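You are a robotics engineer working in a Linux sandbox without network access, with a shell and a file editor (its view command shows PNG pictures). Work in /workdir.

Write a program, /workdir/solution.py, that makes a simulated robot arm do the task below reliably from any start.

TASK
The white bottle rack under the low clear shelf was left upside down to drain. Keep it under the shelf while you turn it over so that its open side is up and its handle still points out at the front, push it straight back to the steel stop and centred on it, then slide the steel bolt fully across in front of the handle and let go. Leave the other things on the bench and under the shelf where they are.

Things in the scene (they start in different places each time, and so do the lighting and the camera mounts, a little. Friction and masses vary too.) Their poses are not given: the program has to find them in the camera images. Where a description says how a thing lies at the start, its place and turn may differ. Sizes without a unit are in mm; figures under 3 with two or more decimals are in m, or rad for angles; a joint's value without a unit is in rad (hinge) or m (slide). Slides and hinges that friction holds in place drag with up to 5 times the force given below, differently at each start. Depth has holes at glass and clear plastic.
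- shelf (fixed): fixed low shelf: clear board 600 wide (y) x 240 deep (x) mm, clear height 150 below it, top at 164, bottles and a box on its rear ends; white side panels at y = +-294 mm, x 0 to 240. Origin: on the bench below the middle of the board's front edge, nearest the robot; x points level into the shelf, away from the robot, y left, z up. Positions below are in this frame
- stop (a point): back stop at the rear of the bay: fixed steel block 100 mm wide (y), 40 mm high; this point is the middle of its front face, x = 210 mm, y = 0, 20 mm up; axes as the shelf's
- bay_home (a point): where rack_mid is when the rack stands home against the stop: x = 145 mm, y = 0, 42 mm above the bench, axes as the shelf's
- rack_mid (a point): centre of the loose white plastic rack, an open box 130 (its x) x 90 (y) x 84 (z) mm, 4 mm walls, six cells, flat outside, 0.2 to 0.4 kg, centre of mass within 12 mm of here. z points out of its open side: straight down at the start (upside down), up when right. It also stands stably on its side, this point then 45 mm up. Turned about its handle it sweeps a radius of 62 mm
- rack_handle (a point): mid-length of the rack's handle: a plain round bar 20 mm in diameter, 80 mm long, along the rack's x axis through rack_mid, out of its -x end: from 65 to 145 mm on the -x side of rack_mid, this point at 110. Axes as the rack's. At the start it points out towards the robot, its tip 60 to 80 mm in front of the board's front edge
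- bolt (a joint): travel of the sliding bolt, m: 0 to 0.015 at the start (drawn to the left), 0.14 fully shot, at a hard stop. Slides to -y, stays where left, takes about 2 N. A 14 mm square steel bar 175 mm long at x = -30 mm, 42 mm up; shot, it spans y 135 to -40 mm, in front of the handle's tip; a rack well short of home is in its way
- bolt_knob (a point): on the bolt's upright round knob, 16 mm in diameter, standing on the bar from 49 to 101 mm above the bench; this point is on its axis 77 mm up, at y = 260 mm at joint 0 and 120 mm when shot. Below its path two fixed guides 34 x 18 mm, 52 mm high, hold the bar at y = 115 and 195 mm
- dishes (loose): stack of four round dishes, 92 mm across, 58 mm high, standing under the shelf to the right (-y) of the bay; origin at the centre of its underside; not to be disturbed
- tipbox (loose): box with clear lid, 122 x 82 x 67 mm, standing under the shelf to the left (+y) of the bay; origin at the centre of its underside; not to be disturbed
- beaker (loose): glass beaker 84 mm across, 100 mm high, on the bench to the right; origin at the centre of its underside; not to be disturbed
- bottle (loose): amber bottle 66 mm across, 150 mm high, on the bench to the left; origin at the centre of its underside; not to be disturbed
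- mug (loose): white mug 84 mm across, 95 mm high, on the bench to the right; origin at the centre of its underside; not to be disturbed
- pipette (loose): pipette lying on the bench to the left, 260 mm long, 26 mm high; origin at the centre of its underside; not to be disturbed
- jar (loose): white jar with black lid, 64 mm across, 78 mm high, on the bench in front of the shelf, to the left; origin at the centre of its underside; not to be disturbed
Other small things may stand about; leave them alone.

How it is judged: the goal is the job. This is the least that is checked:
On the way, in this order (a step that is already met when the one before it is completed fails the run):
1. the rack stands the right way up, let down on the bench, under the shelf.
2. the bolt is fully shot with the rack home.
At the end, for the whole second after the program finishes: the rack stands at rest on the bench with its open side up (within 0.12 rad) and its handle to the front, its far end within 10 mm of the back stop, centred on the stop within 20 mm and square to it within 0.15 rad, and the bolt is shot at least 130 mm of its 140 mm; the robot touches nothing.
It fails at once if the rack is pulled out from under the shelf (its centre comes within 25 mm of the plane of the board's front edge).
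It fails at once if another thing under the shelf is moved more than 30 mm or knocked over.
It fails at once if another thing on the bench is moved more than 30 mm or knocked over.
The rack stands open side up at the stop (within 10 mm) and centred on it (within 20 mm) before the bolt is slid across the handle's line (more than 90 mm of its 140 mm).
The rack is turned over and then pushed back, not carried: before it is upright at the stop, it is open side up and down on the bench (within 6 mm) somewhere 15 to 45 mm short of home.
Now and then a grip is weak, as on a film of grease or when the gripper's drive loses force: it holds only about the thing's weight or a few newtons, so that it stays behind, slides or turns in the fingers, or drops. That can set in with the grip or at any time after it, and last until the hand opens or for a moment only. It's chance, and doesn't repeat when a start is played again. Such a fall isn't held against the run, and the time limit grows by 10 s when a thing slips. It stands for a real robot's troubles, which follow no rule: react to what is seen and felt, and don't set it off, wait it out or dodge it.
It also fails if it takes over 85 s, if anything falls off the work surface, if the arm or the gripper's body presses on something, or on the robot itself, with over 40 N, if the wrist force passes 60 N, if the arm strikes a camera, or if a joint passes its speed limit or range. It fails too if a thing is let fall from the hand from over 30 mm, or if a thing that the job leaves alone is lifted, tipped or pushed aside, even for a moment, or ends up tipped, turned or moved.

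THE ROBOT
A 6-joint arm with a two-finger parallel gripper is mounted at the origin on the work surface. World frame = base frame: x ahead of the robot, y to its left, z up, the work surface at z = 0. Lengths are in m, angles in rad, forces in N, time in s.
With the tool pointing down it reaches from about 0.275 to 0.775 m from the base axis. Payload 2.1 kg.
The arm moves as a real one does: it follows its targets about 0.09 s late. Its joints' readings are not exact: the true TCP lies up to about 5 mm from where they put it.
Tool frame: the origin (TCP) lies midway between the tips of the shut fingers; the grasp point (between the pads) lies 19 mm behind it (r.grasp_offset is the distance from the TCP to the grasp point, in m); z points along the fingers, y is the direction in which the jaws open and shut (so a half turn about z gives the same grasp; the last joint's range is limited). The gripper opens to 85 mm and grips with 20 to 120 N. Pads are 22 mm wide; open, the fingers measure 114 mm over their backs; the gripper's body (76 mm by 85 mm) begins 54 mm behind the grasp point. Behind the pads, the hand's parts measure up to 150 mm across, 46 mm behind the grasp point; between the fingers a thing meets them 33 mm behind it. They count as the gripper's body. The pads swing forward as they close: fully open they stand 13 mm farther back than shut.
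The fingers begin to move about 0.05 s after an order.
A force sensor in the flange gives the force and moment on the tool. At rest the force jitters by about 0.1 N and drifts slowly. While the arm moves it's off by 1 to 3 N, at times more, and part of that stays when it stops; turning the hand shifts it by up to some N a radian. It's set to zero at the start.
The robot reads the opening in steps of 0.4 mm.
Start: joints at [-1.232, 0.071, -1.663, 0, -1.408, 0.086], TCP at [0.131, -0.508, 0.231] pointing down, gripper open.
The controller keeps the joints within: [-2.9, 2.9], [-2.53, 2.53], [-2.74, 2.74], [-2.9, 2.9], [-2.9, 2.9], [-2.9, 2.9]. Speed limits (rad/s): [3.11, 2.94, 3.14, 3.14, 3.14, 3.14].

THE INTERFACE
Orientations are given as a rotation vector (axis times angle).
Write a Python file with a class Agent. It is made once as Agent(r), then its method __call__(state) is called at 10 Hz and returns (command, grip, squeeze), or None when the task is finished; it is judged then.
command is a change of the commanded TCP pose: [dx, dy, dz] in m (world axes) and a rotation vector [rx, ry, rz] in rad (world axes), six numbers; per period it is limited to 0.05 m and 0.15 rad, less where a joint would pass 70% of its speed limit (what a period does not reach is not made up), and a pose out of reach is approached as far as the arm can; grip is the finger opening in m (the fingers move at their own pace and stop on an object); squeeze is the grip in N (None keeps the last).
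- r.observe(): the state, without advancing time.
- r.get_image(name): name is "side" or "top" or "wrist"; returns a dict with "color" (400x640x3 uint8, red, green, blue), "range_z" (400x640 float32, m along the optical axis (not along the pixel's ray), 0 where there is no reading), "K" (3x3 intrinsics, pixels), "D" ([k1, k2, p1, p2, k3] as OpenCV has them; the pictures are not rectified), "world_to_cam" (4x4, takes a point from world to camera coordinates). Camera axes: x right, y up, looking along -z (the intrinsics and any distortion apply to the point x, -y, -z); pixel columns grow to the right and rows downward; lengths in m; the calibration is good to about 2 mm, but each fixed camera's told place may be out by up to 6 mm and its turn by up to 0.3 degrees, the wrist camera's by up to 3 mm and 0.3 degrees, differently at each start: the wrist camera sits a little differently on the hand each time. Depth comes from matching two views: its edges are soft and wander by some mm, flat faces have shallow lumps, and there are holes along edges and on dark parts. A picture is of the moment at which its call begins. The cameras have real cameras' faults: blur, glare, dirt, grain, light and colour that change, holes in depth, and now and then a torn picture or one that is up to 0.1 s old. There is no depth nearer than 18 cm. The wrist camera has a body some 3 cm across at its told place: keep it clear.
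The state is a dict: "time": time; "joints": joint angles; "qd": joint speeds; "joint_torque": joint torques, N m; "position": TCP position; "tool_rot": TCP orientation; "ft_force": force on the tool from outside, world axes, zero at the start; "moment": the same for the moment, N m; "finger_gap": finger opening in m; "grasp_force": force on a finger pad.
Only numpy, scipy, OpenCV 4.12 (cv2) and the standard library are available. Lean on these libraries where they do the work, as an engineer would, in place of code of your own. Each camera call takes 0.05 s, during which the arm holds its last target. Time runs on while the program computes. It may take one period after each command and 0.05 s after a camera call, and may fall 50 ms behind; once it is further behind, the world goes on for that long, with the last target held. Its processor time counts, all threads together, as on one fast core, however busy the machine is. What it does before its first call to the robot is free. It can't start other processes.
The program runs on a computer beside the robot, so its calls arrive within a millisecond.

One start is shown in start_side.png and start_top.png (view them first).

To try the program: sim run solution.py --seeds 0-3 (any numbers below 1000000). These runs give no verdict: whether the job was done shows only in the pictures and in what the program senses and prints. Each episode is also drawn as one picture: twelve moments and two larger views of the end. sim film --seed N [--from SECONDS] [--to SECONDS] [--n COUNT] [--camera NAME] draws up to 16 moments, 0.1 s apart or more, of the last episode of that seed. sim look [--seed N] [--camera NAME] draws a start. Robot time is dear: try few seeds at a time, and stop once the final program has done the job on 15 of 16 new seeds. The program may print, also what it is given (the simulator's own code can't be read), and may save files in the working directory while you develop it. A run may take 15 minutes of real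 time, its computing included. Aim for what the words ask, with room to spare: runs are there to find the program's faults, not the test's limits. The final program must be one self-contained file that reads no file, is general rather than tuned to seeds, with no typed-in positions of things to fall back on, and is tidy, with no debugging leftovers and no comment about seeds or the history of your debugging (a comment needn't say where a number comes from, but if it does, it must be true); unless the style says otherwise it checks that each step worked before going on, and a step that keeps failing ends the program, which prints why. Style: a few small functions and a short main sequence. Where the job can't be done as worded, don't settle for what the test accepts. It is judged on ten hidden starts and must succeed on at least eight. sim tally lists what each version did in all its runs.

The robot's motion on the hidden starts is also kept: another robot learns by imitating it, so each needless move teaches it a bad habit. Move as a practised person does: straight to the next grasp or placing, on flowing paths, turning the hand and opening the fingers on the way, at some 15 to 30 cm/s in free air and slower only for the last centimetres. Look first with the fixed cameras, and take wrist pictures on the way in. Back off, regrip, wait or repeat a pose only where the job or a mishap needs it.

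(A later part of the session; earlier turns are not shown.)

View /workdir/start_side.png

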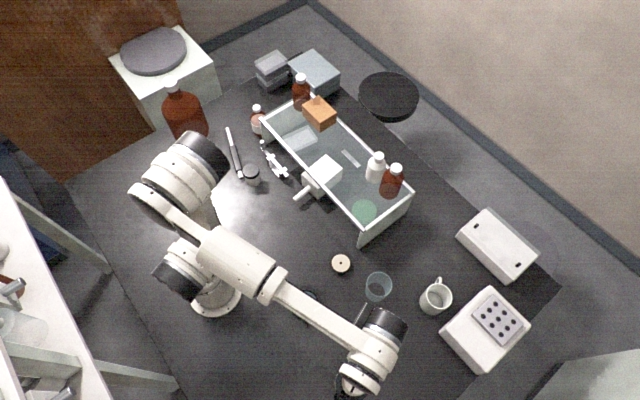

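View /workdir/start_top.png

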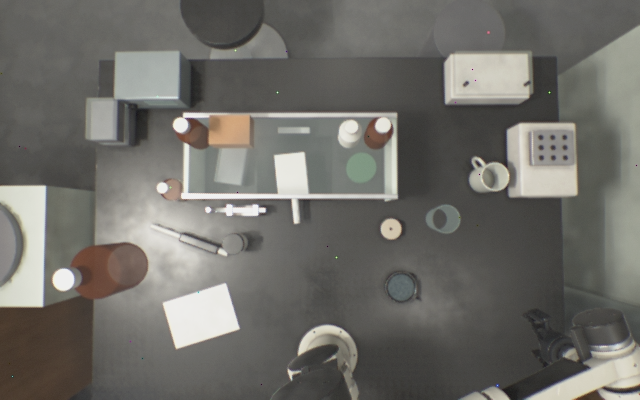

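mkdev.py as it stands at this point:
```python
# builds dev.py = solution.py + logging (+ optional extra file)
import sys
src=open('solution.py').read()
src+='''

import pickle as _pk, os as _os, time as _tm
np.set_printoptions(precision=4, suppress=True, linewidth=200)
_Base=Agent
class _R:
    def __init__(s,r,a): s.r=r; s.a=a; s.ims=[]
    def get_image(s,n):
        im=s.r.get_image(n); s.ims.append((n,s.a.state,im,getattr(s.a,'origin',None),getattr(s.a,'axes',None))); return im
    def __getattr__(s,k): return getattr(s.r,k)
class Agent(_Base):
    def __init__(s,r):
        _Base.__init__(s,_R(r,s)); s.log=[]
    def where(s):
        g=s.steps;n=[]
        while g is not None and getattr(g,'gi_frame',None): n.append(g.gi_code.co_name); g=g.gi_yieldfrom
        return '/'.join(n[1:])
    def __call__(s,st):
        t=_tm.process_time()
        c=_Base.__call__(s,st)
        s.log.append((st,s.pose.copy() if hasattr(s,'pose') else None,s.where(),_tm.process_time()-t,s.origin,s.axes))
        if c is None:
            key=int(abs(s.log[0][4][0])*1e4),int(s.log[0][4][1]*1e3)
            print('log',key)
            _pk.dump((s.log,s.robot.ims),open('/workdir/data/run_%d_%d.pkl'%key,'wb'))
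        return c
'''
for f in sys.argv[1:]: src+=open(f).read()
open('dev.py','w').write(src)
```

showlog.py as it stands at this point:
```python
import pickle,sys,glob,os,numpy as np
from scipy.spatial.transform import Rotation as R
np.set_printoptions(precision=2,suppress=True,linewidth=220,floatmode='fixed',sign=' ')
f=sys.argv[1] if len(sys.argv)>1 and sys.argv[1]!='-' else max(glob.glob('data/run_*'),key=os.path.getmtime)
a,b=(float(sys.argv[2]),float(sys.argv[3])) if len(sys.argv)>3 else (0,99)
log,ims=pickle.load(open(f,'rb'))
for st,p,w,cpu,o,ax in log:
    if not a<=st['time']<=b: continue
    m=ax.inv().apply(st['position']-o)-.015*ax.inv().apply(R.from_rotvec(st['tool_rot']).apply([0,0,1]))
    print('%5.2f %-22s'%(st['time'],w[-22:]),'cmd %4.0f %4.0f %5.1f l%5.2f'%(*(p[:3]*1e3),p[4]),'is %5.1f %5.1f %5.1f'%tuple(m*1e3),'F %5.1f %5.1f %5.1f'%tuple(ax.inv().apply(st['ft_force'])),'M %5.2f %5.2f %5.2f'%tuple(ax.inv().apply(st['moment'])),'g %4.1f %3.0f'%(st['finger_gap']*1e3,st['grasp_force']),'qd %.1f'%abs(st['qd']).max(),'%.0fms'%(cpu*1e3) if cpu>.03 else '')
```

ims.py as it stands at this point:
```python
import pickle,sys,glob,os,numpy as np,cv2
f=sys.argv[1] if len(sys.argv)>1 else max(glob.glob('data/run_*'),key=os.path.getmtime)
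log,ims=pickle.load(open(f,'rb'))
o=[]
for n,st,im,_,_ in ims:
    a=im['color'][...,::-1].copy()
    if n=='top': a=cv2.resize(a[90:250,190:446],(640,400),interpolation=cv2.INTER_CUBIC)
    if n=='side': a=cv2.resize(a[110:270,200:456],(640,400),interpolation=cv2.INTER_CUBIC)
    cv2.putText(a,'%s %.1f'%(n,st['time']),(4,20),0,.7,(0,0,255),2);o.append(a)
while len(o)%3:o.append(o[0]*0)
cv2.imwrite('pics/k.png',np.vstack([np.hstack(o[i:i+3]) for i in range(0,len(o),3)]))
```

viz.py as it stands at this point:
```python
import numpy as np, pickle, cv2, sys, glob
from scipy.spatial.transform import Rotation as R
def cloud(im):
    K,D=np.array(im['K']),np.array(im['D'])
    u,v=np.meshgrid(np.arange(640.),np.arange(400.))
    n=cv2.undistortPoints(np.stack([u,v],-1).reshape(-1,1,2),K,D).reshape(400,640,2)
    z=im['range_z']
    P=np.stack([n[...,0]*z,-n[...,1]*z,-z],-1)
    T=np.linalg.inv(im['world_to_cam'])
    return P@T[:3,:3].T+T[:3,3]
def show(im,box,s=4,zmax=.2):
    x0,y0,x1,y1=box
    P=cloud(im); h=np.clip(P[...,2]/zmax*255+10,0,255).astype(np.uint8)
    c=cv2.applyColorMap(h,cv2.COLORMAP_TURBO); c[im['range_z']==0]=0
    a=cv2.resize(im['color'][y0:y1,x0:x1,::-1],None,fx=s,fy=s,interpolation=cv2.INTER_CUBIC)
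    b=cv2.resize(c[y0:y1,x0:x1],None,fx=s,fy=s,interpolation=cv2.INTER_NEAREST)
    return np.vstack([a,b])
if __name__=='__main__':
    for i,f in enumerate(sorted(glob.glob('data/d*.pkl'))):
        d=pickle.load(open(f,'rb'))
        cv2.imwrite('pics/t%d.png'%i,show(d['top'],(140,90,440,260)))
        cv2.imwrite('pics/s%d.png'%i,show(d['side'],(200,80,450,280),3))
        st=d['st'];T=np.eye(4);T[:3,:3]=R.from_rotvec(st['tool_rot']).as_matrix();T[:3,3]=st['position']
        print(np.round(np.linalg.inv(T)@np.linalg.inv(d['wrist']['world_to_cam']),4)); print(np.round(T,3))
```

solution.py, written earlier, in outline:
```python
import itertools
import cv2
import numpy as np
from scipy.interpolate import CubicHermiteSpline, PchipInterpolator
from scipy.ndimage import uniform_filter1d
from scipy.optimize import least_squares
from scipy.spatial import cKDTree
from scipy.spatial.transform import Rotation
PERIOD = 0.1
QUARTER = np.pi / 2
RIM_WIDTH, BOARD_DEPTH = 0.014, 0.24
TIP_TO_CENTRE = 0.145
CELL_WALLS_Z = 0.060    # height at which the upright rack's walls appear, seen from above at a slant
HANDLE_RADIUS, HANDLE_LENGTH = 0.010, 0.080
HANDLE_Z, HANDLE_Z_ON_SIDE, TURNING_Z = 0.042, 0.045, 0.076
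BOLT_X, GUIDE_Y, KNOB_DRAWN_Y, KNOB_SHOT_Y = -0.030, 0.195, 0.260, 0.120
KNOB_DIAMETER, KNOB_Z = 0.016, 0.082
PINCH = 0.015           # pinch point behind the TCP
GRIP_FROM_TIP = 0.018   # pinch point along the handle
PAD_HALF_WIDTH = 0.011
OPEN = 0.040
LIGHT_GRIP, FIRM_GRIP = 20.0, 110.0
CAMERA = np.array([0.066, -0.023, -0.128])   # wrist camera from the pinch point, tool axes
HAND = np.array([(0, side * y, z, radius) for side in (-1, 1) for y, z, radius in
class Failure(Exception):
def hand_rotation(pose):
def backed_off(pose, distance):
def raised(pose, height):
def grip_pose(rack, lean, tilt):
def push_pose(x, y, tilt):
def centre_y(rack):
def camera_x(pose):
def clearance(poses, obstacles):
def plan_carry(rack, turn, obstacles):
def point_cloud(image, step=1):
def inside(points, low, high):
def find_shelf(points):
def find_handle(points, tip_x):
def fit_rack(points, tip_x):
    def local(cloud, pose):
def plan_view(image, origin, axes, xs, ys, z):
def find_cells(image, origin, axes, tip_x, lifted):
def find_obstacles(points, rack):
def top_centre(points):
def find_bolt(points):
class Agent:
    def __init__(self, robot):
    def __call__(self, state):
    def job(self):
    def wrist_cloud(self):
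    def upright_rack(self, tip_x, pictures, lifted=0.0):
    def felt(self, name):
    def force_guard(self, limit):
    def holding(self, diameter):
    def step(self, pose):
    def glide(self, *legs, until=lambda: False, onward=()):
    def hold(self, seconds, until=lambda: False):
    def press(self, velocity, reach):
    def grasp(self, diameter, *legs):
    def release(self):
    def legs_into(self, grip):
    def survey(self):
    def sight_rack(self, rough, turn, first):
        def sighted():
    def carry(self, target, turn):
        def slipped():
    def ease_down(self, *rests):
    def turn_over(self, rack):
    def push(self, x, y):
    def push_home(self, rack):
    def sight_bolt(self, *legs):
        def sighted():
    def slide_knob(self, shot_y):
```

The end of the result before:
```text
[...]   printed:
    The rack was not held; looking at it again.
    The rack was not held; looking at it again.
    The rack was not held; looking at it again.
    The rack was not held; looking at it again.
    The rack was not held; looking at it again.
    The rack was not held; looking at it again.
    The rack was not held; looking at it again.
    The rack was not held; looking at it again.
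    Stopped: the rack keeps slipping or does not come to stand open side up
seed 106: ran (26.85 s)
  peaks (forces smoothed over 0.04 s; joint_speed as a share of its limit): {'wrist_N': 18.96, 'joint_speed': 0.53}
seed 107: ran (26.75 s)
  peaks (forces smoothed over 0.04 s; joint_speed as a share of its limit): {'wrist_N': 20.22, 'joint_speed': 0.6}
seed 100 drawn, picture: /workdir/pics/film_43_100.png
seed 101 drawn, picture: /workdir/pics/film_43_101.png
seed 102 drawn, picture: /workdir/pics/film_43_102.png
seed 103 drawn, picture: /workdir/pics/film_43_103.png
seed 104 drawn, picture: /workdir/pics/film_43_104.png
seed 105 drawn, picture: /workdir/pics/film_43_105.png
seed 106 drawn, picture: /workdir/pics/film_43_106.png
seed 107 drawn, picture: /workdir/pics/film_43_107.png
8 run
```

```bash
cd /workdir; rm data/run_*; python3 mkdev.py extra_trace.py; sim run dev.py --seeds 105 | head -24; python3 showlog.py - 3.2 6.2 | cut -c1-140
```

View /workdir/pics/film_43_105.png

```text
seed 105: stopped at 39.15 s: the program stopped with an error, or used up its computing time (39.15 s)
  peaks (forces smoothed over 0.04 s; joint_speed as a share of its limit): {'wrist_N': 10.44, 'joint_speed': 0.25}
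  printed:
    Traceback (most recent call last):
      File "/workdir/dev.py", line 580, in __call__
        _pk.dump((s.log,s.robot.ims),open('/workdir/data/run_%d_%d.pkl'%key,'wb'))
        ~~~~~~~~^^^^^^^^^^^^^^^^^^^^^^^^^^^^^^^^^^^^^^^^^^^^^^^^^^^^^^^^^^^^^^^^^^
    OSError: [Errno 27] File too large
         0.0 plan_carry (array([-0.0492, -0.0166,  0.042 ,  0.    , -0.7854,  0.41  ]), array([-0.0655,  0.    ,  0.045 ,  0.    ]))
         2.5 fit_rack [-0.079  -0.0376  0.0466  0.0203]
         2.7 fit_rack [-0.0791 -0.0378  0.0465  0.0197]
         2.9 fit_rack [-0.0791 -0.0376  0.0467  0.0194]
         2.9 plan_carry (array([-0.0505, -0.0281,  0.042 ,  0.0197, -0.7854,  0.41  ]), array([-0.0655,  0.    ,  0.045 ,  0.    ]))
    The rack was not held; looking at it again.
         5.7 find_cells None
         5.7 find_cells None
         5.7 find_cells None
         5.7 plan_carry (array([-0.0505, -0.0278,  0.045 ,  0.0197, -0.7854,  0.41  ]), array([-0.0655,  0.    ,  0.042 ,  0.    ]))
         7.3 fit_rack [-0.0705 -0.0139  0.0414 -0.1084]
         7.5 fit_rack [-0.0703 -0.0147  0.041  -0.1029]
         7.7 fit_rack [-0.0703 -0.0133  0.0418 -0.1225]
         7.7 plan_carry (array([-0.0524, -0.0158,  0.0414, -0.1084, -0.7854,  0.35  ]), array([-0.0741,  0.    ,  0.0456,  0.    ]))
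    The rack was not held; looking at it again.
        10.5 find_cells None
Traceback (most recent call last):
  File "/workdir/showlog.py", line 6, in <module>
    log,ims=pickle.load(open(f,'rb'))
            ~~~~~~~~~~~^^^^^^^^^^^^^^
_pickle.UnpicklingError: pickle data was truncated
```

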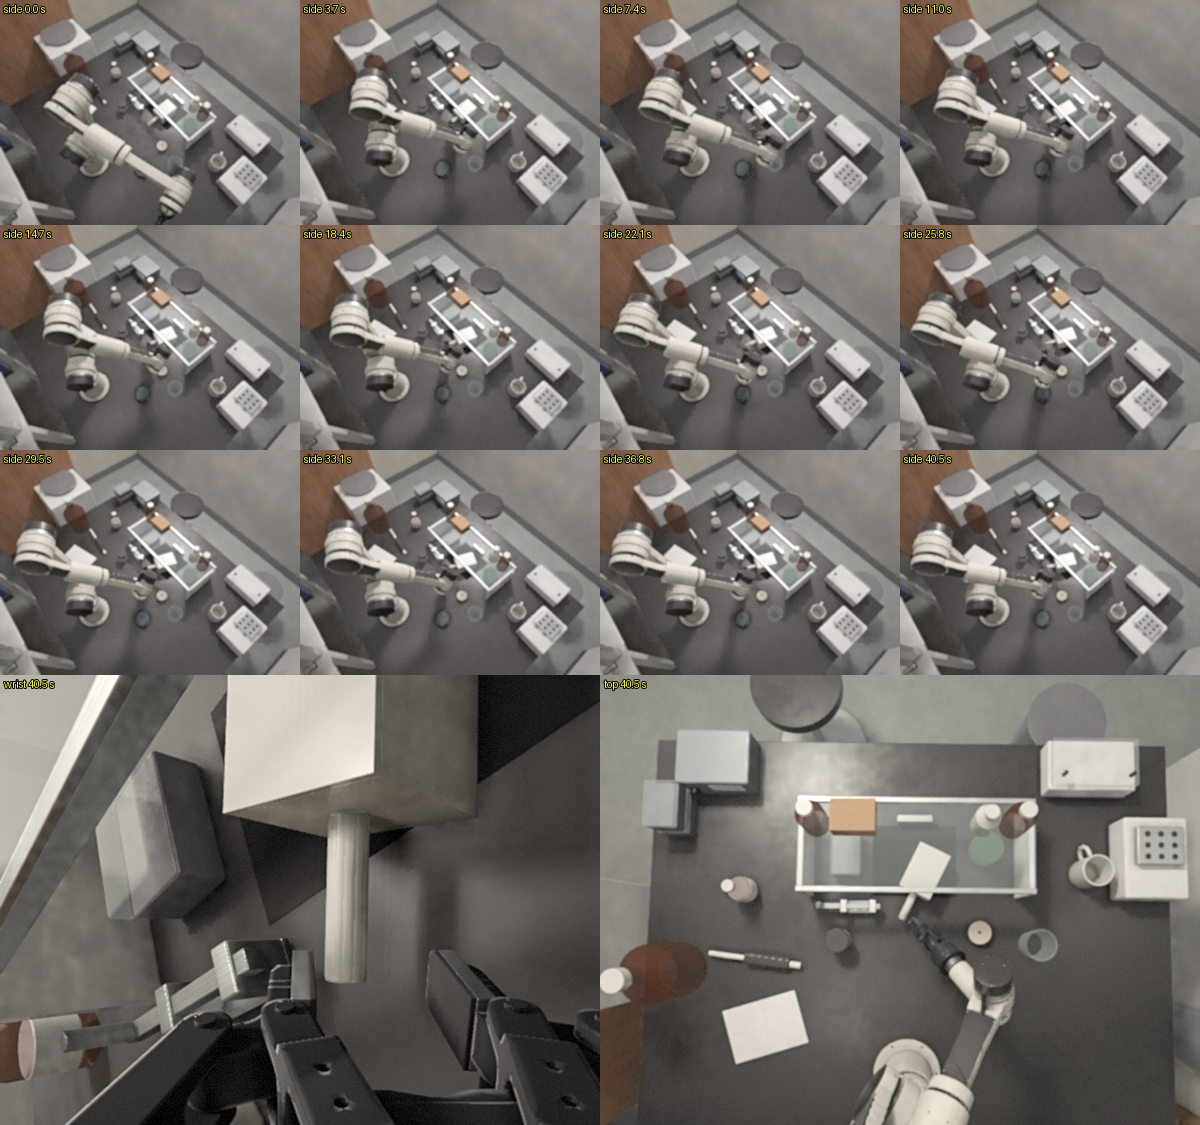

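```bash
cd /workdir; rm data/run_*; sed -i 's/(s.log,s.robot.ims)/(s.log,s.robot.ims[:22])/' mkdev.py; cat > extra_short.py <<'E'

_job=Agent.job
def _short(s):
    for c in _job(s):
        if s.state['time']>10: return
        yield c
Agent.job=_short
E
python3 mkdev.py extra_trace.py extra_shots.py extra_short.py; sim run dev.py --seeds 105 | tail -3; python3 showlog.py - 2.8 5.4 | cut -c1-140;  python3 showlog.py - 8.6 10 | cut -c1-140; python3 ims.py
```

View /workdir/pics/k.png

```text
    log (4967, -8)
seed 105 drawn, picture: /workdir/pics/film_45_105.png
1 run
 2.85                        cmd  -81  -76 105.9 l-0.79 is -88.8 -89.9 120.5 F  -4.3  -4.1  -0.3 M -0.33  0.24 -0.30 g 40.0   0 qd 0.2 32ms
 3.00                        cmd  -77  -71  96.9 l-0.79 is -84.2 -82.1 112.5 F  -5.1  -4.5  -0.9 M -0.35  0.23 -0.29 g 40.0   0 qd 0.2 
 3.10                        cmd  -74  -66  87.9 l-0.79 is -80.0 -76.4 105.2 F  -4.6  -4.2  -1.4 M -0.33  0.23 -0.30 g 40.0   0 qd 0.2 
 3.20                        cmd  -71  -62  79.3 l-0.79 is -76.5 -70.3  95.9 F  -4.3  -4.0  -0.8 M -0.35  0.23 -0.29 g 40.0   0 qd 0.2 
 3.30                        cmd  -68  -57  71.8 l-0.79 is -73.3 -65.3  86.7 F  -4.3  -4.3  -1.1 M -0.34  0.23 -0.30 g 40.0   0 qd 0.2 
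 3.40                        cmd  -65  -52  65.8 l-0.79 is -70.5 -60.8  78.1 F  -4.6  -4.0  -0.8 M -0.34  0.23 -0.30 g 40.0   0 qd 0.2 
 3.50                        cmd  -61  -47  59.8 l-0.79 is -67.4 -56.6  70.9 F  -4.8  -4.1  -0.8 M -0.35  0.23 -0.31 g 40.0   0 qd 0.2 
 3.60                        cmd  -58  -41  54.0 l-0.79 is -64.2 -51.9  65.0 F  -4.3  -4.2  -0.7 M -0.35  0.22 -0.31 g 40.0   0 qd 0.2 
 3.70                        cmd  -55  -36  48.9 l-0.79 is -60.8 -46.4  59.3 F  -4.7  -4.1  -0.8 M -0.34  0.22 -0.30 g 40.0   0 qd 0.2 
 3.80                        cmd  -52  -31  44.8 l-0.79 is -57.5 -40.6  53.7 F  -4.4  -4.3  -1.7 M -0.34  0.23 -0.31 g 40.0   0 qd 0.2 
 3.90                        cmd  -51  -29  42.5 l-0.79 is -54.6 -35.2  48.6 F  -4.5  -4.5  -0.7 M -0.34  0.24 -0.30 g 40.0   0 qd 0.1 
 4.00                        cmd  -51  -28  42.0 l-0.79 is -52.3 -31.0  44.8 F  -4.6  -4.2  -1.4 M -0.35  0.23 -0.30 g 40.0   0 qd 0.1 
 4.10                        cmd  -51  -28  42.0 l-0.79 is -51.1 -28.6  42.7 F  -4.7  -4.2  -1.5 M -0.35  0.23 -0.30 g 40.0   0 qd 0.0 
 4.20                        cmd  -51  -28  42.0 l-0.79 is -50.6 -28.3  42.3 F  -4.3  -4.4  -1.3 M -0.34  0.23 -0.30 g 34.0   0 qd 0.0 
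 4.30                        cmd  -51  -28  42.0 l-0.79 is -50.5 -28.4  42.2 F  -4.7  -4.4  -1.5 M -0.42  0.26 -0.33 g 19.1   0 qd 0.0 
 4.40                        cmd  -51  -28  42.0 l-0.79 is -50.5 -28.4  42.2 F  -5.5  -4.0  -0.8 M -0.26  0.33 -0.16 g 14.9  18 qd 0.0 
 4.50                        cmd  -51  -28  42.0 l-0.79 is -50.3 -28.3  42.4 F  -4.2  -4.3  -0.5 M -0.29  0.20 -0.30 g  0.7   0 qd 0.0 
 4.60                        cmd  -51  -28  42.0 l-0.79 is -50.3 -28.3  42.4 F  -4.2  -4.1  -1.1 M -0.34  0.23 -0.29 g  0.0   0 qd 0.0 
 4.70                        cmd  -51  -28  42.0 l-0.79 is -50.4 -28.3  42.4 F  -4.7  -4.2  -1.3 M -0.34  0.24 -0.29 g  0.0   0 qd 0.0 
 4.80                        cmd  -51  -28  42.0 l-0.79 is -50.4 -28.3  42.4 F  -4.7  -4.3  -0.9 M -0.34  0.23 -0.29 g  6.0   0 qd 0.0 
 4.90                        cmd  -51  -28  42.0 l-0.79 is -50.4 -28.3  42.4 F  -4.4  -4.1  -1.0 M -0.33  0.24 -0.30 g 20.9   0 qd 0.0 
 5.00                        cmd  -52  -30  43.8 l-0.79 is -50.4 -28.2  42.4 F  -4.4  -4.3  -1.0 M -0.34  0.23 -0.29 g 35.8   0 qd 0.0 
 5.25                        cmd  -54  -35  48.4 l-0.79 is -50.5 -28.5  42.5 F  -4.2  -3.8  -1.5 M -0.34  0.23 -0.30 g 40.0   0 qd 0.0 
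 5.35                        cmd  -58  -41  54.8 l-0.79 is -52.4 -30.3  44.3 F  -4.2  -4.0  -1.8 M -0.34  0.22 -0.28 g 40.0   0 qd 0.1 
 8.65                        cmd  -64  -32  58.6 l-0.79 is -69.7 -42.5  70.0 F  -4.9  -3.5  -1.1 M -0.32  0.24 -0.28 g 40.0   0 qd 0.2 
 8.75                        cmd  -60  -26  52.7 l-0.79 is -66.3 -37.0  64.3 F  -4.6  -4.7  -0.9 M -0.32  0.25 -0.29 g 40.0   0 qd 0.2 
 8.85                        cmd  -57  -22  47.5 l-0.79 is -62.9 -31.4  58.0 F  -4.5  -3.3  -0.6 M -0.35  0.25 -0.26 g 40.0   0 qd 0.2 
 8.95                        cmd  -54  -18  43.6 l-0.79 is -59.5 -25.9  52.0 F  -4.4  -3.4  -0.9 M -0.35  0.24 -0.27 g 40.0   0 qd 0.2 
 9.05                        cmd  -53  -16  41.5 l-0.79 is -56.8 -20.9  46.7 F  -4.3  -3.8  -1.1 M -0.33  0.24 -0.30 g 40.0   0 qd 0.1 
 9.15                        cmd  -52  -16  41.3 l-0.79 is -54.7 -17.5  43.0 F  -4.8  -3.8  -1.4 M -0.34  0.25 -0.28 g 40.0   0 qd 0.1 
 9.25                        cmd  -52  -16  41.3 l-0.79 is -53.3 -16.1  41.4 F  -4.6  -3.7  -1.3 M -0.33  0.25 -0.28 g 40.0   0 qd 0.0 
 9.35                        cmd  -52  -16  41.3 l-0.79 is -52.8 -16.1  41.3 F  -4.4  -3.5  -0.9 M -0.34  0.25 -0.28 g 34.0   0 qd 0.0 
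 9.45                        cmd  -52  -16  41.3 l-0.79 is -52.6 -16.2  41.3 F  -4.3  -3.7  -1.8 M -0.44  0.31 -0.31 g 19.1   0 qd 0.0 
 9.55                        cmd  -52  -16  41.3 l-0.79 is -52.6 -16.2  41.3 F  -5.7  -3.3  -1.8 M -0.46  0.44 -0.16 g 16.3  19 qd 0.0 
 9.65                        cmd  -52  -16  41.3 l-0.79 is -52.5 -16.2  41.5 F  -9.3  -4.9   4.5 M  0.10  0.44  0.06 g  9.9 103 qd 0.0 
 9.75                        cmd  -52  -16  41.3 l-0.79 is -52.4 -16.3  41.4 F  -4.4  -4.3  -1.0 M -0.38  0.24 -0.31 g 15.6   0 qd 0.0 
 9.85                        cmd  -52  -16  41.3 l-0.79 is -52.4 -16.3  41.4 F  -4.6  -3.7  -0.8 M -0.32  0.25 -0.28 g 30.4   0 qd 0.0 
 9.95                        cmd  -54  -18  43.1 l-0.79 is -52.4 -16.3  41.4 F  -4.4  -3.9  -0.8 M -0.33  0.25 -0.28 g 40.0   0 qd 0.0
```

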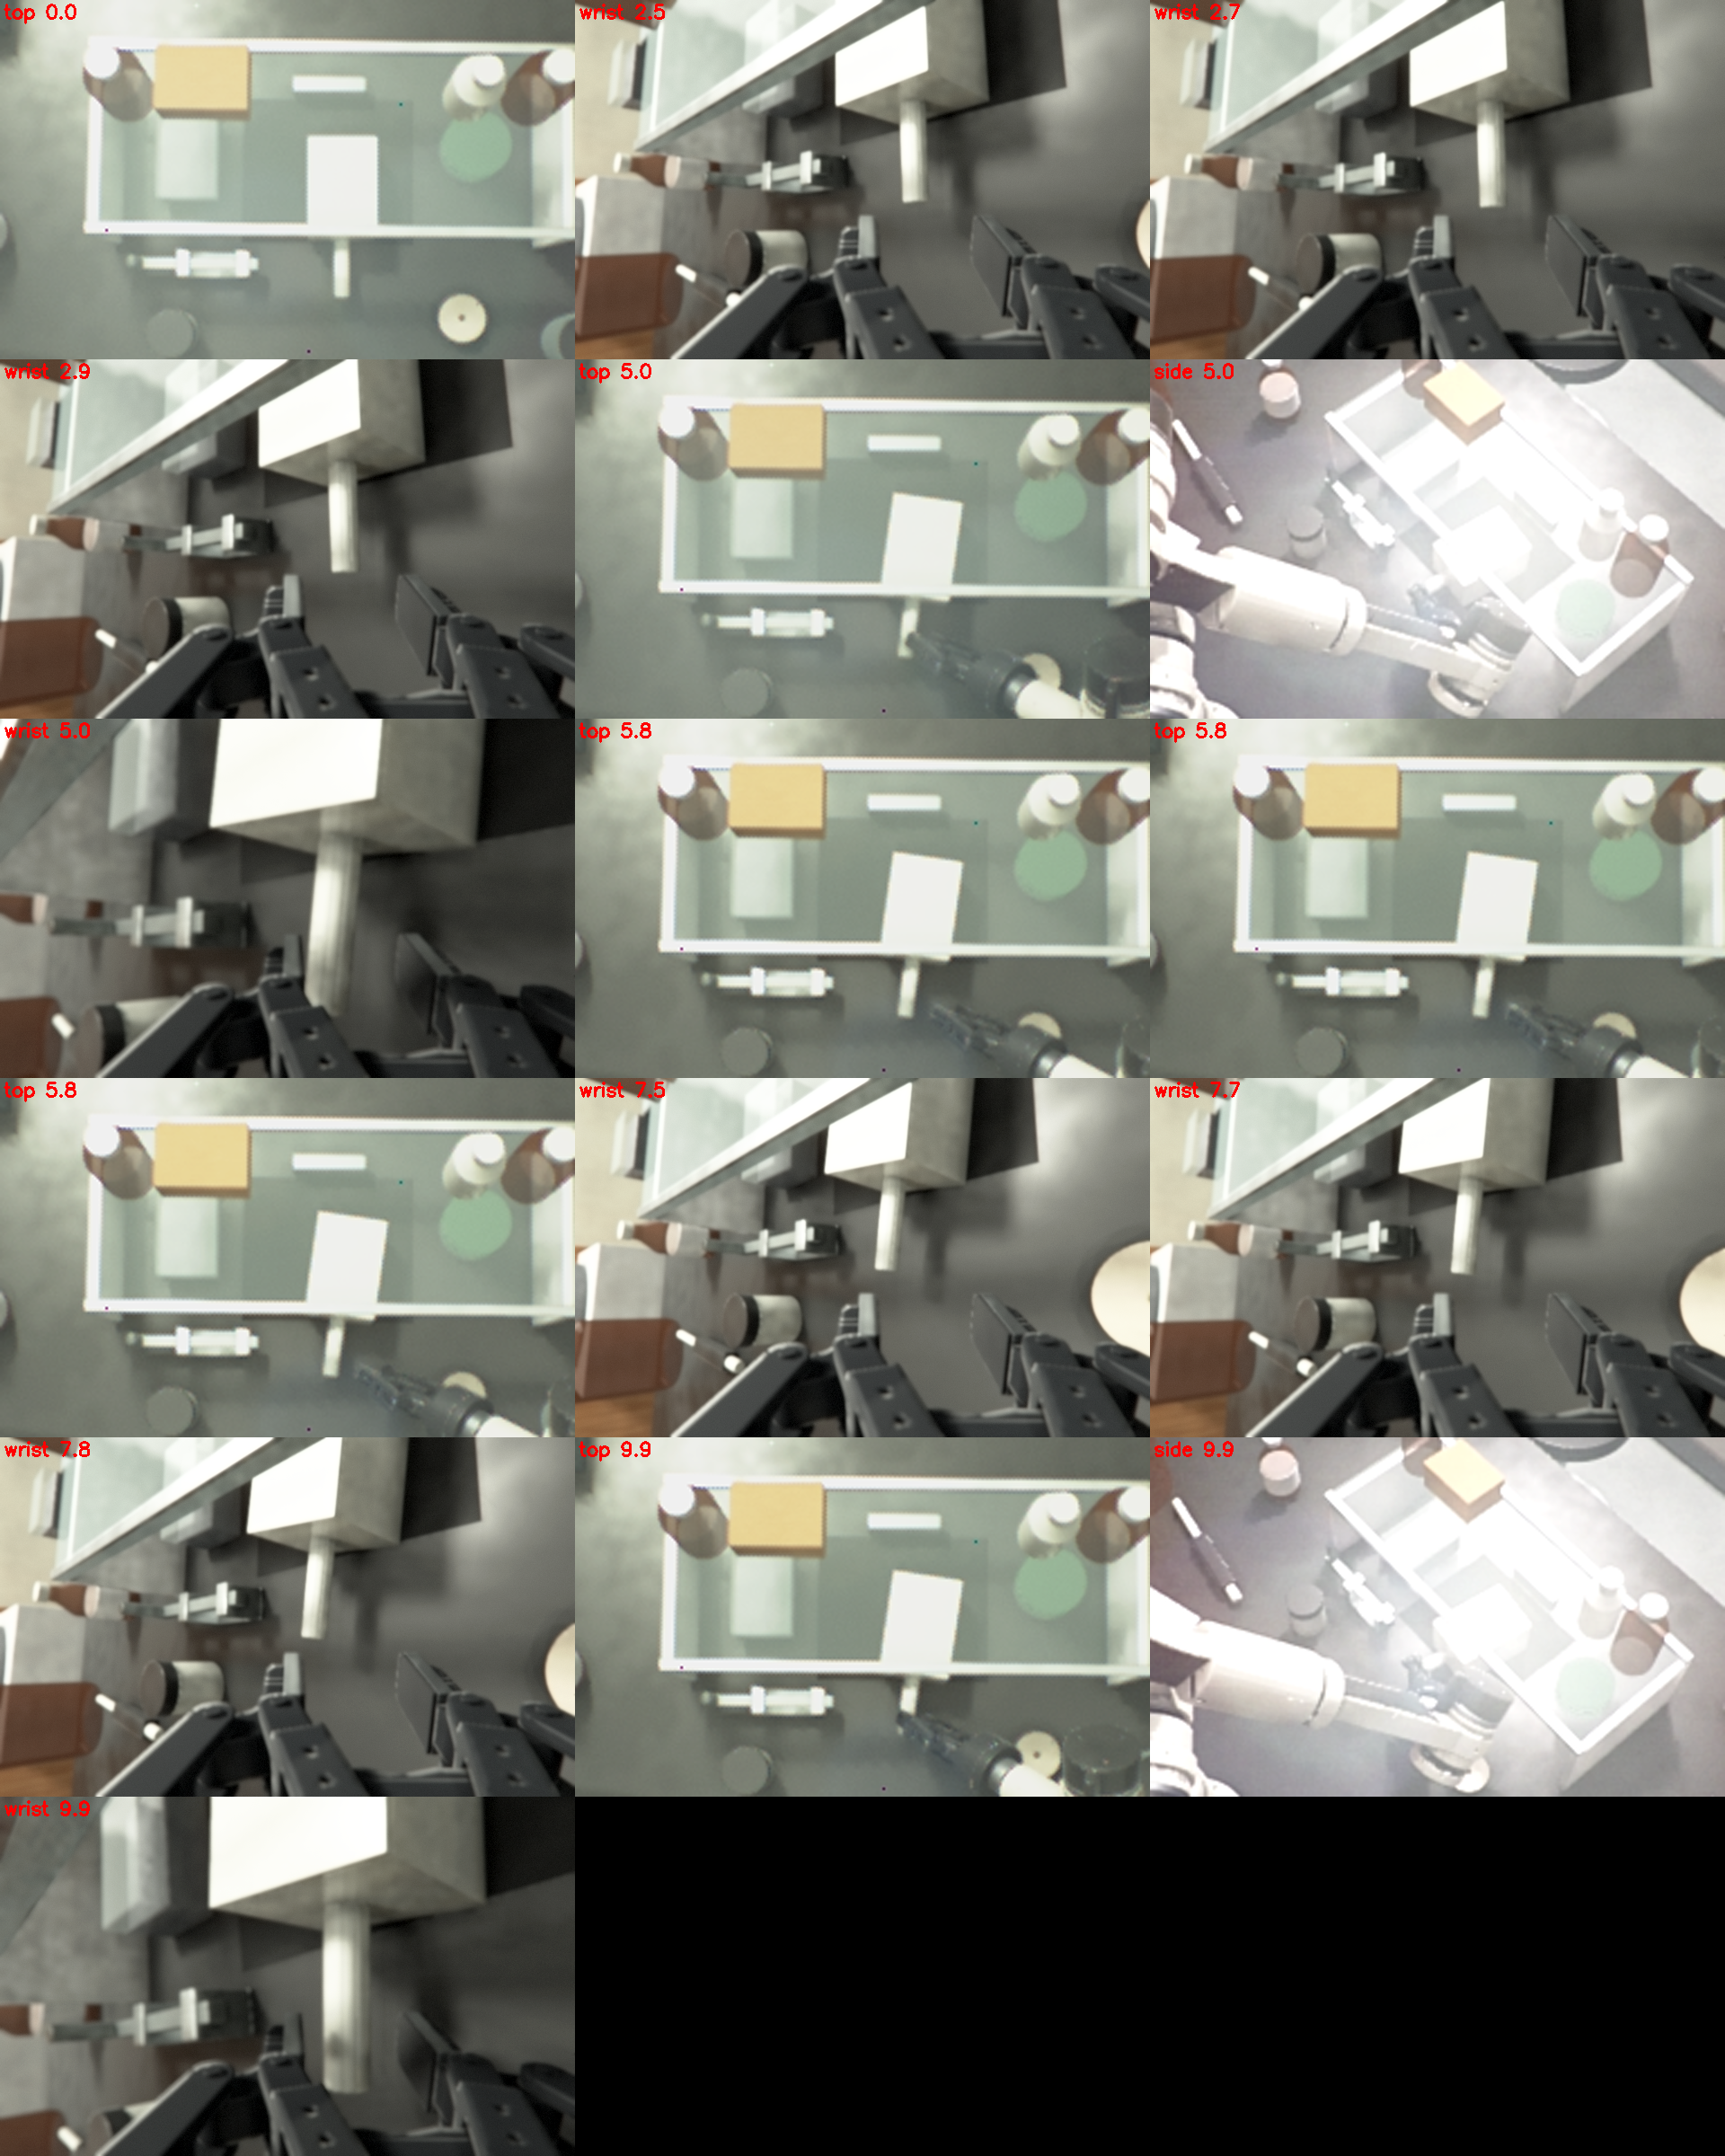

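```bash
cd /workdir; cp data/run_* data/keep/; cat > v17.py <<'E'
from solution import *
import pickle,glob
np.set_printoptions(precision=4,suppress=True,linewidth=200)
for f in sorted(glob.glob('data/keep/run_*')):
    log,ims=pickle.load(open(f,'rb'));print(f)
    for n,st,im,oo,ax in [i for i in ims if i[0]=='wrist'][:3]:
        W=point_cloud(im,1);c=ax.inv().apply(W-oo);r=fit_rack(c[::4],-.07)
        cam=np.linalg.inv(im['world_to_cam'])[:3,3]
        b=W[(abs(W[:,2])<.018)&(np.linalg.norm(W[:,:2]-cam[:2],axis=1)<.45)];A=np.c_[b[:,:2]-(oo+ax.apply(r[:3]))[:2],np.ones(len(b))]
        p=least_squares(lambda p:A@p-b[:,2],[0,0,0],loss='cauchy',f_scale=.001).x
        L=Rotation.from_euler('z',-r[3]).apply(c-r[:3])
        top=inside(L,[.085,-.03,.03],[.12,.03,.06]);side=inside(L,[.085,-.06,-.025],[.14,-.03,.025])
        print('  camz %.3f'%cam[2],'bench',p,'handle above bench %.4f'%(r[2]+oo[2]-p[2]),'top %.4f side %.4f'%(np.median(top[:,2]),np.median(side[:,1])),r,np.array(find_bolt(c)), 'K',im['K'][0][0])
log,ims=pickle.load(open('data/keep/run_4967_-8.pkl','rb'))
from viz import show
n,st,im,oo,ax=ims[2];c=ax.inv().apply(point_cloud(im,1)-oo)
img=np.zeros((700,1400,3),np.uint8)
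for sel,col in ((inside(c,[-.07,-.12,-.02],[-.03,.1,.12]),(0,255,0)),(inside(c,[.005,-.12,-.02],[.05,.1,.12]),(0,128,255))):
    img[(600-sel[:,2]*5000).astype(int).clip(0,699),(600-sel[:,1]*5000).astype(int).clip(0,1399)]=col
cv2.imwrite('pics/k.png',np.vstack([img,cv2.resize(show(im,(0,0,640,400),1)[400:],(1400,875))]))
E
python3 v17.py
```

View /workdir/pics/k.png

```text
data/keep/run_4710_46.pkl
  camz 0.270 bench [ 0.0063 -0.0038 -0.    ] handle above bench 0.0421 top 0.0423 side -0.0451 [-0.0658  0.0121  0.0355 -0.0399] [-0.0346  0.2407  0.1161] K 405.9111111111111
  camz 0.260 bench [ 0.0066 -0.0041  0.    ] handle above bench 0.0421 top 0.0421 side -0.0449 [-0.0657  0.012   0.0356 -0.0395] [-0.0349  0.2413  0.1149] K 405.9111111111111
  camz 0.252 bench [ 0.0069 -0.0038  0.0001] handle above bench 0.0420 top 0.0423 side -0.0453 [-0.0655  0.0116  0.0356 -0.0346] [-0.0344  0.2408  0.1152] K 405.9111111111111
data/keep/run_4849_-37.pkl
  camz 0.263 bench [ 0.0018 -0.0087 -0.0029] handle above bench 0.0566 top 0.0443 side -0.0356 [-0.0759  0.0317  0.0496 -0.0815] [-0.0303  0.2515  0.1217] K 405.9111111111111
  camz 0.255 bench [ 0.0021 -0.0086 -0.0029] handle above bench 0.0420 top 0.0423 side -0.0448 [-0.0752  0.0425  0.035  -0.0959] [-0.0299  0.2508  0.1212] K 405.9111111111111
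  camz 0.247 bench [ 0.0023 -0.0092 -0.0028] handle above bench 0.0419 top 0.0423 side -0.0446 [-0.0749  0.0424  0.0351 -0.0976] [-0.0302  0.2509  0.1207] K 405.9111111111111
data/keep/run_4967_-8.pkl
  camz 0.268 bench [ 0.0073 -0.0047 -0.0011] handle above bench 0.0568 top 0.0402 side -0.0352 [-0.079  -0.0374  0.0466  0.0187] [-0.0404  0.2446  0.1114] K 405.9111111111111
  camz 0.260 bench [ 0.0084 -0.005  -0.0012] handle above bench 0.0569 top 0.0573 side -0.0351 [-0.0791 -0.0375  0.0466  0.0189] [-0.0411  0.243   0.1114] K 405.9111111111111
  camz 0.252 bench [ 0.0089 -0.0059 -0.0012] handle above bench 0.0572 top nan side -0.0354 [-0.0791 -0.0373  0.0469  0.0196] [-0.0402  0.2442  0.1105] K 405.9111111111111
data/keep/run_5119_-135.pkl
  camz 0.260 bench [ 0.0045 -0.0015  0.0003] handle above bench 0.0420 top 0.0424 side -0.0451 [-0.0754 -0.0373  0.0472  0.0895] [-0.0398  0.2509  0.1127] K 405.9111111111111
  camz 0.253 bench [ 0.005  -0.0015  0.0003] handle above bench 0.0420 top 0.0422 side -0.0452 [-0.0757 -0.0375  0.0472  0.0903] [-0.0397  0.2521  0.1139] K 405.9111111111111
  camz 0.245 bench [ 0.0049 -0.0014  0.0003] handle above bench 0.0421 top 0.0422 side -0.0455 [-0.0756 -0.0374  0.0474  0.0919] [-0.0395  0.2508  0.1133] K 405.9111111111111
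numpy/_core/fromnumeric.py:3860: RuntimeWarning: Mean of empty slice.
  return _methods._mean(a, axis=axis, dtype=dtype,
numpy/_core/_methods.py:144: RuntimeWarning: invalid value encountered in scalar divide
  ret = ret.dtype.type(ret / rcount)
```

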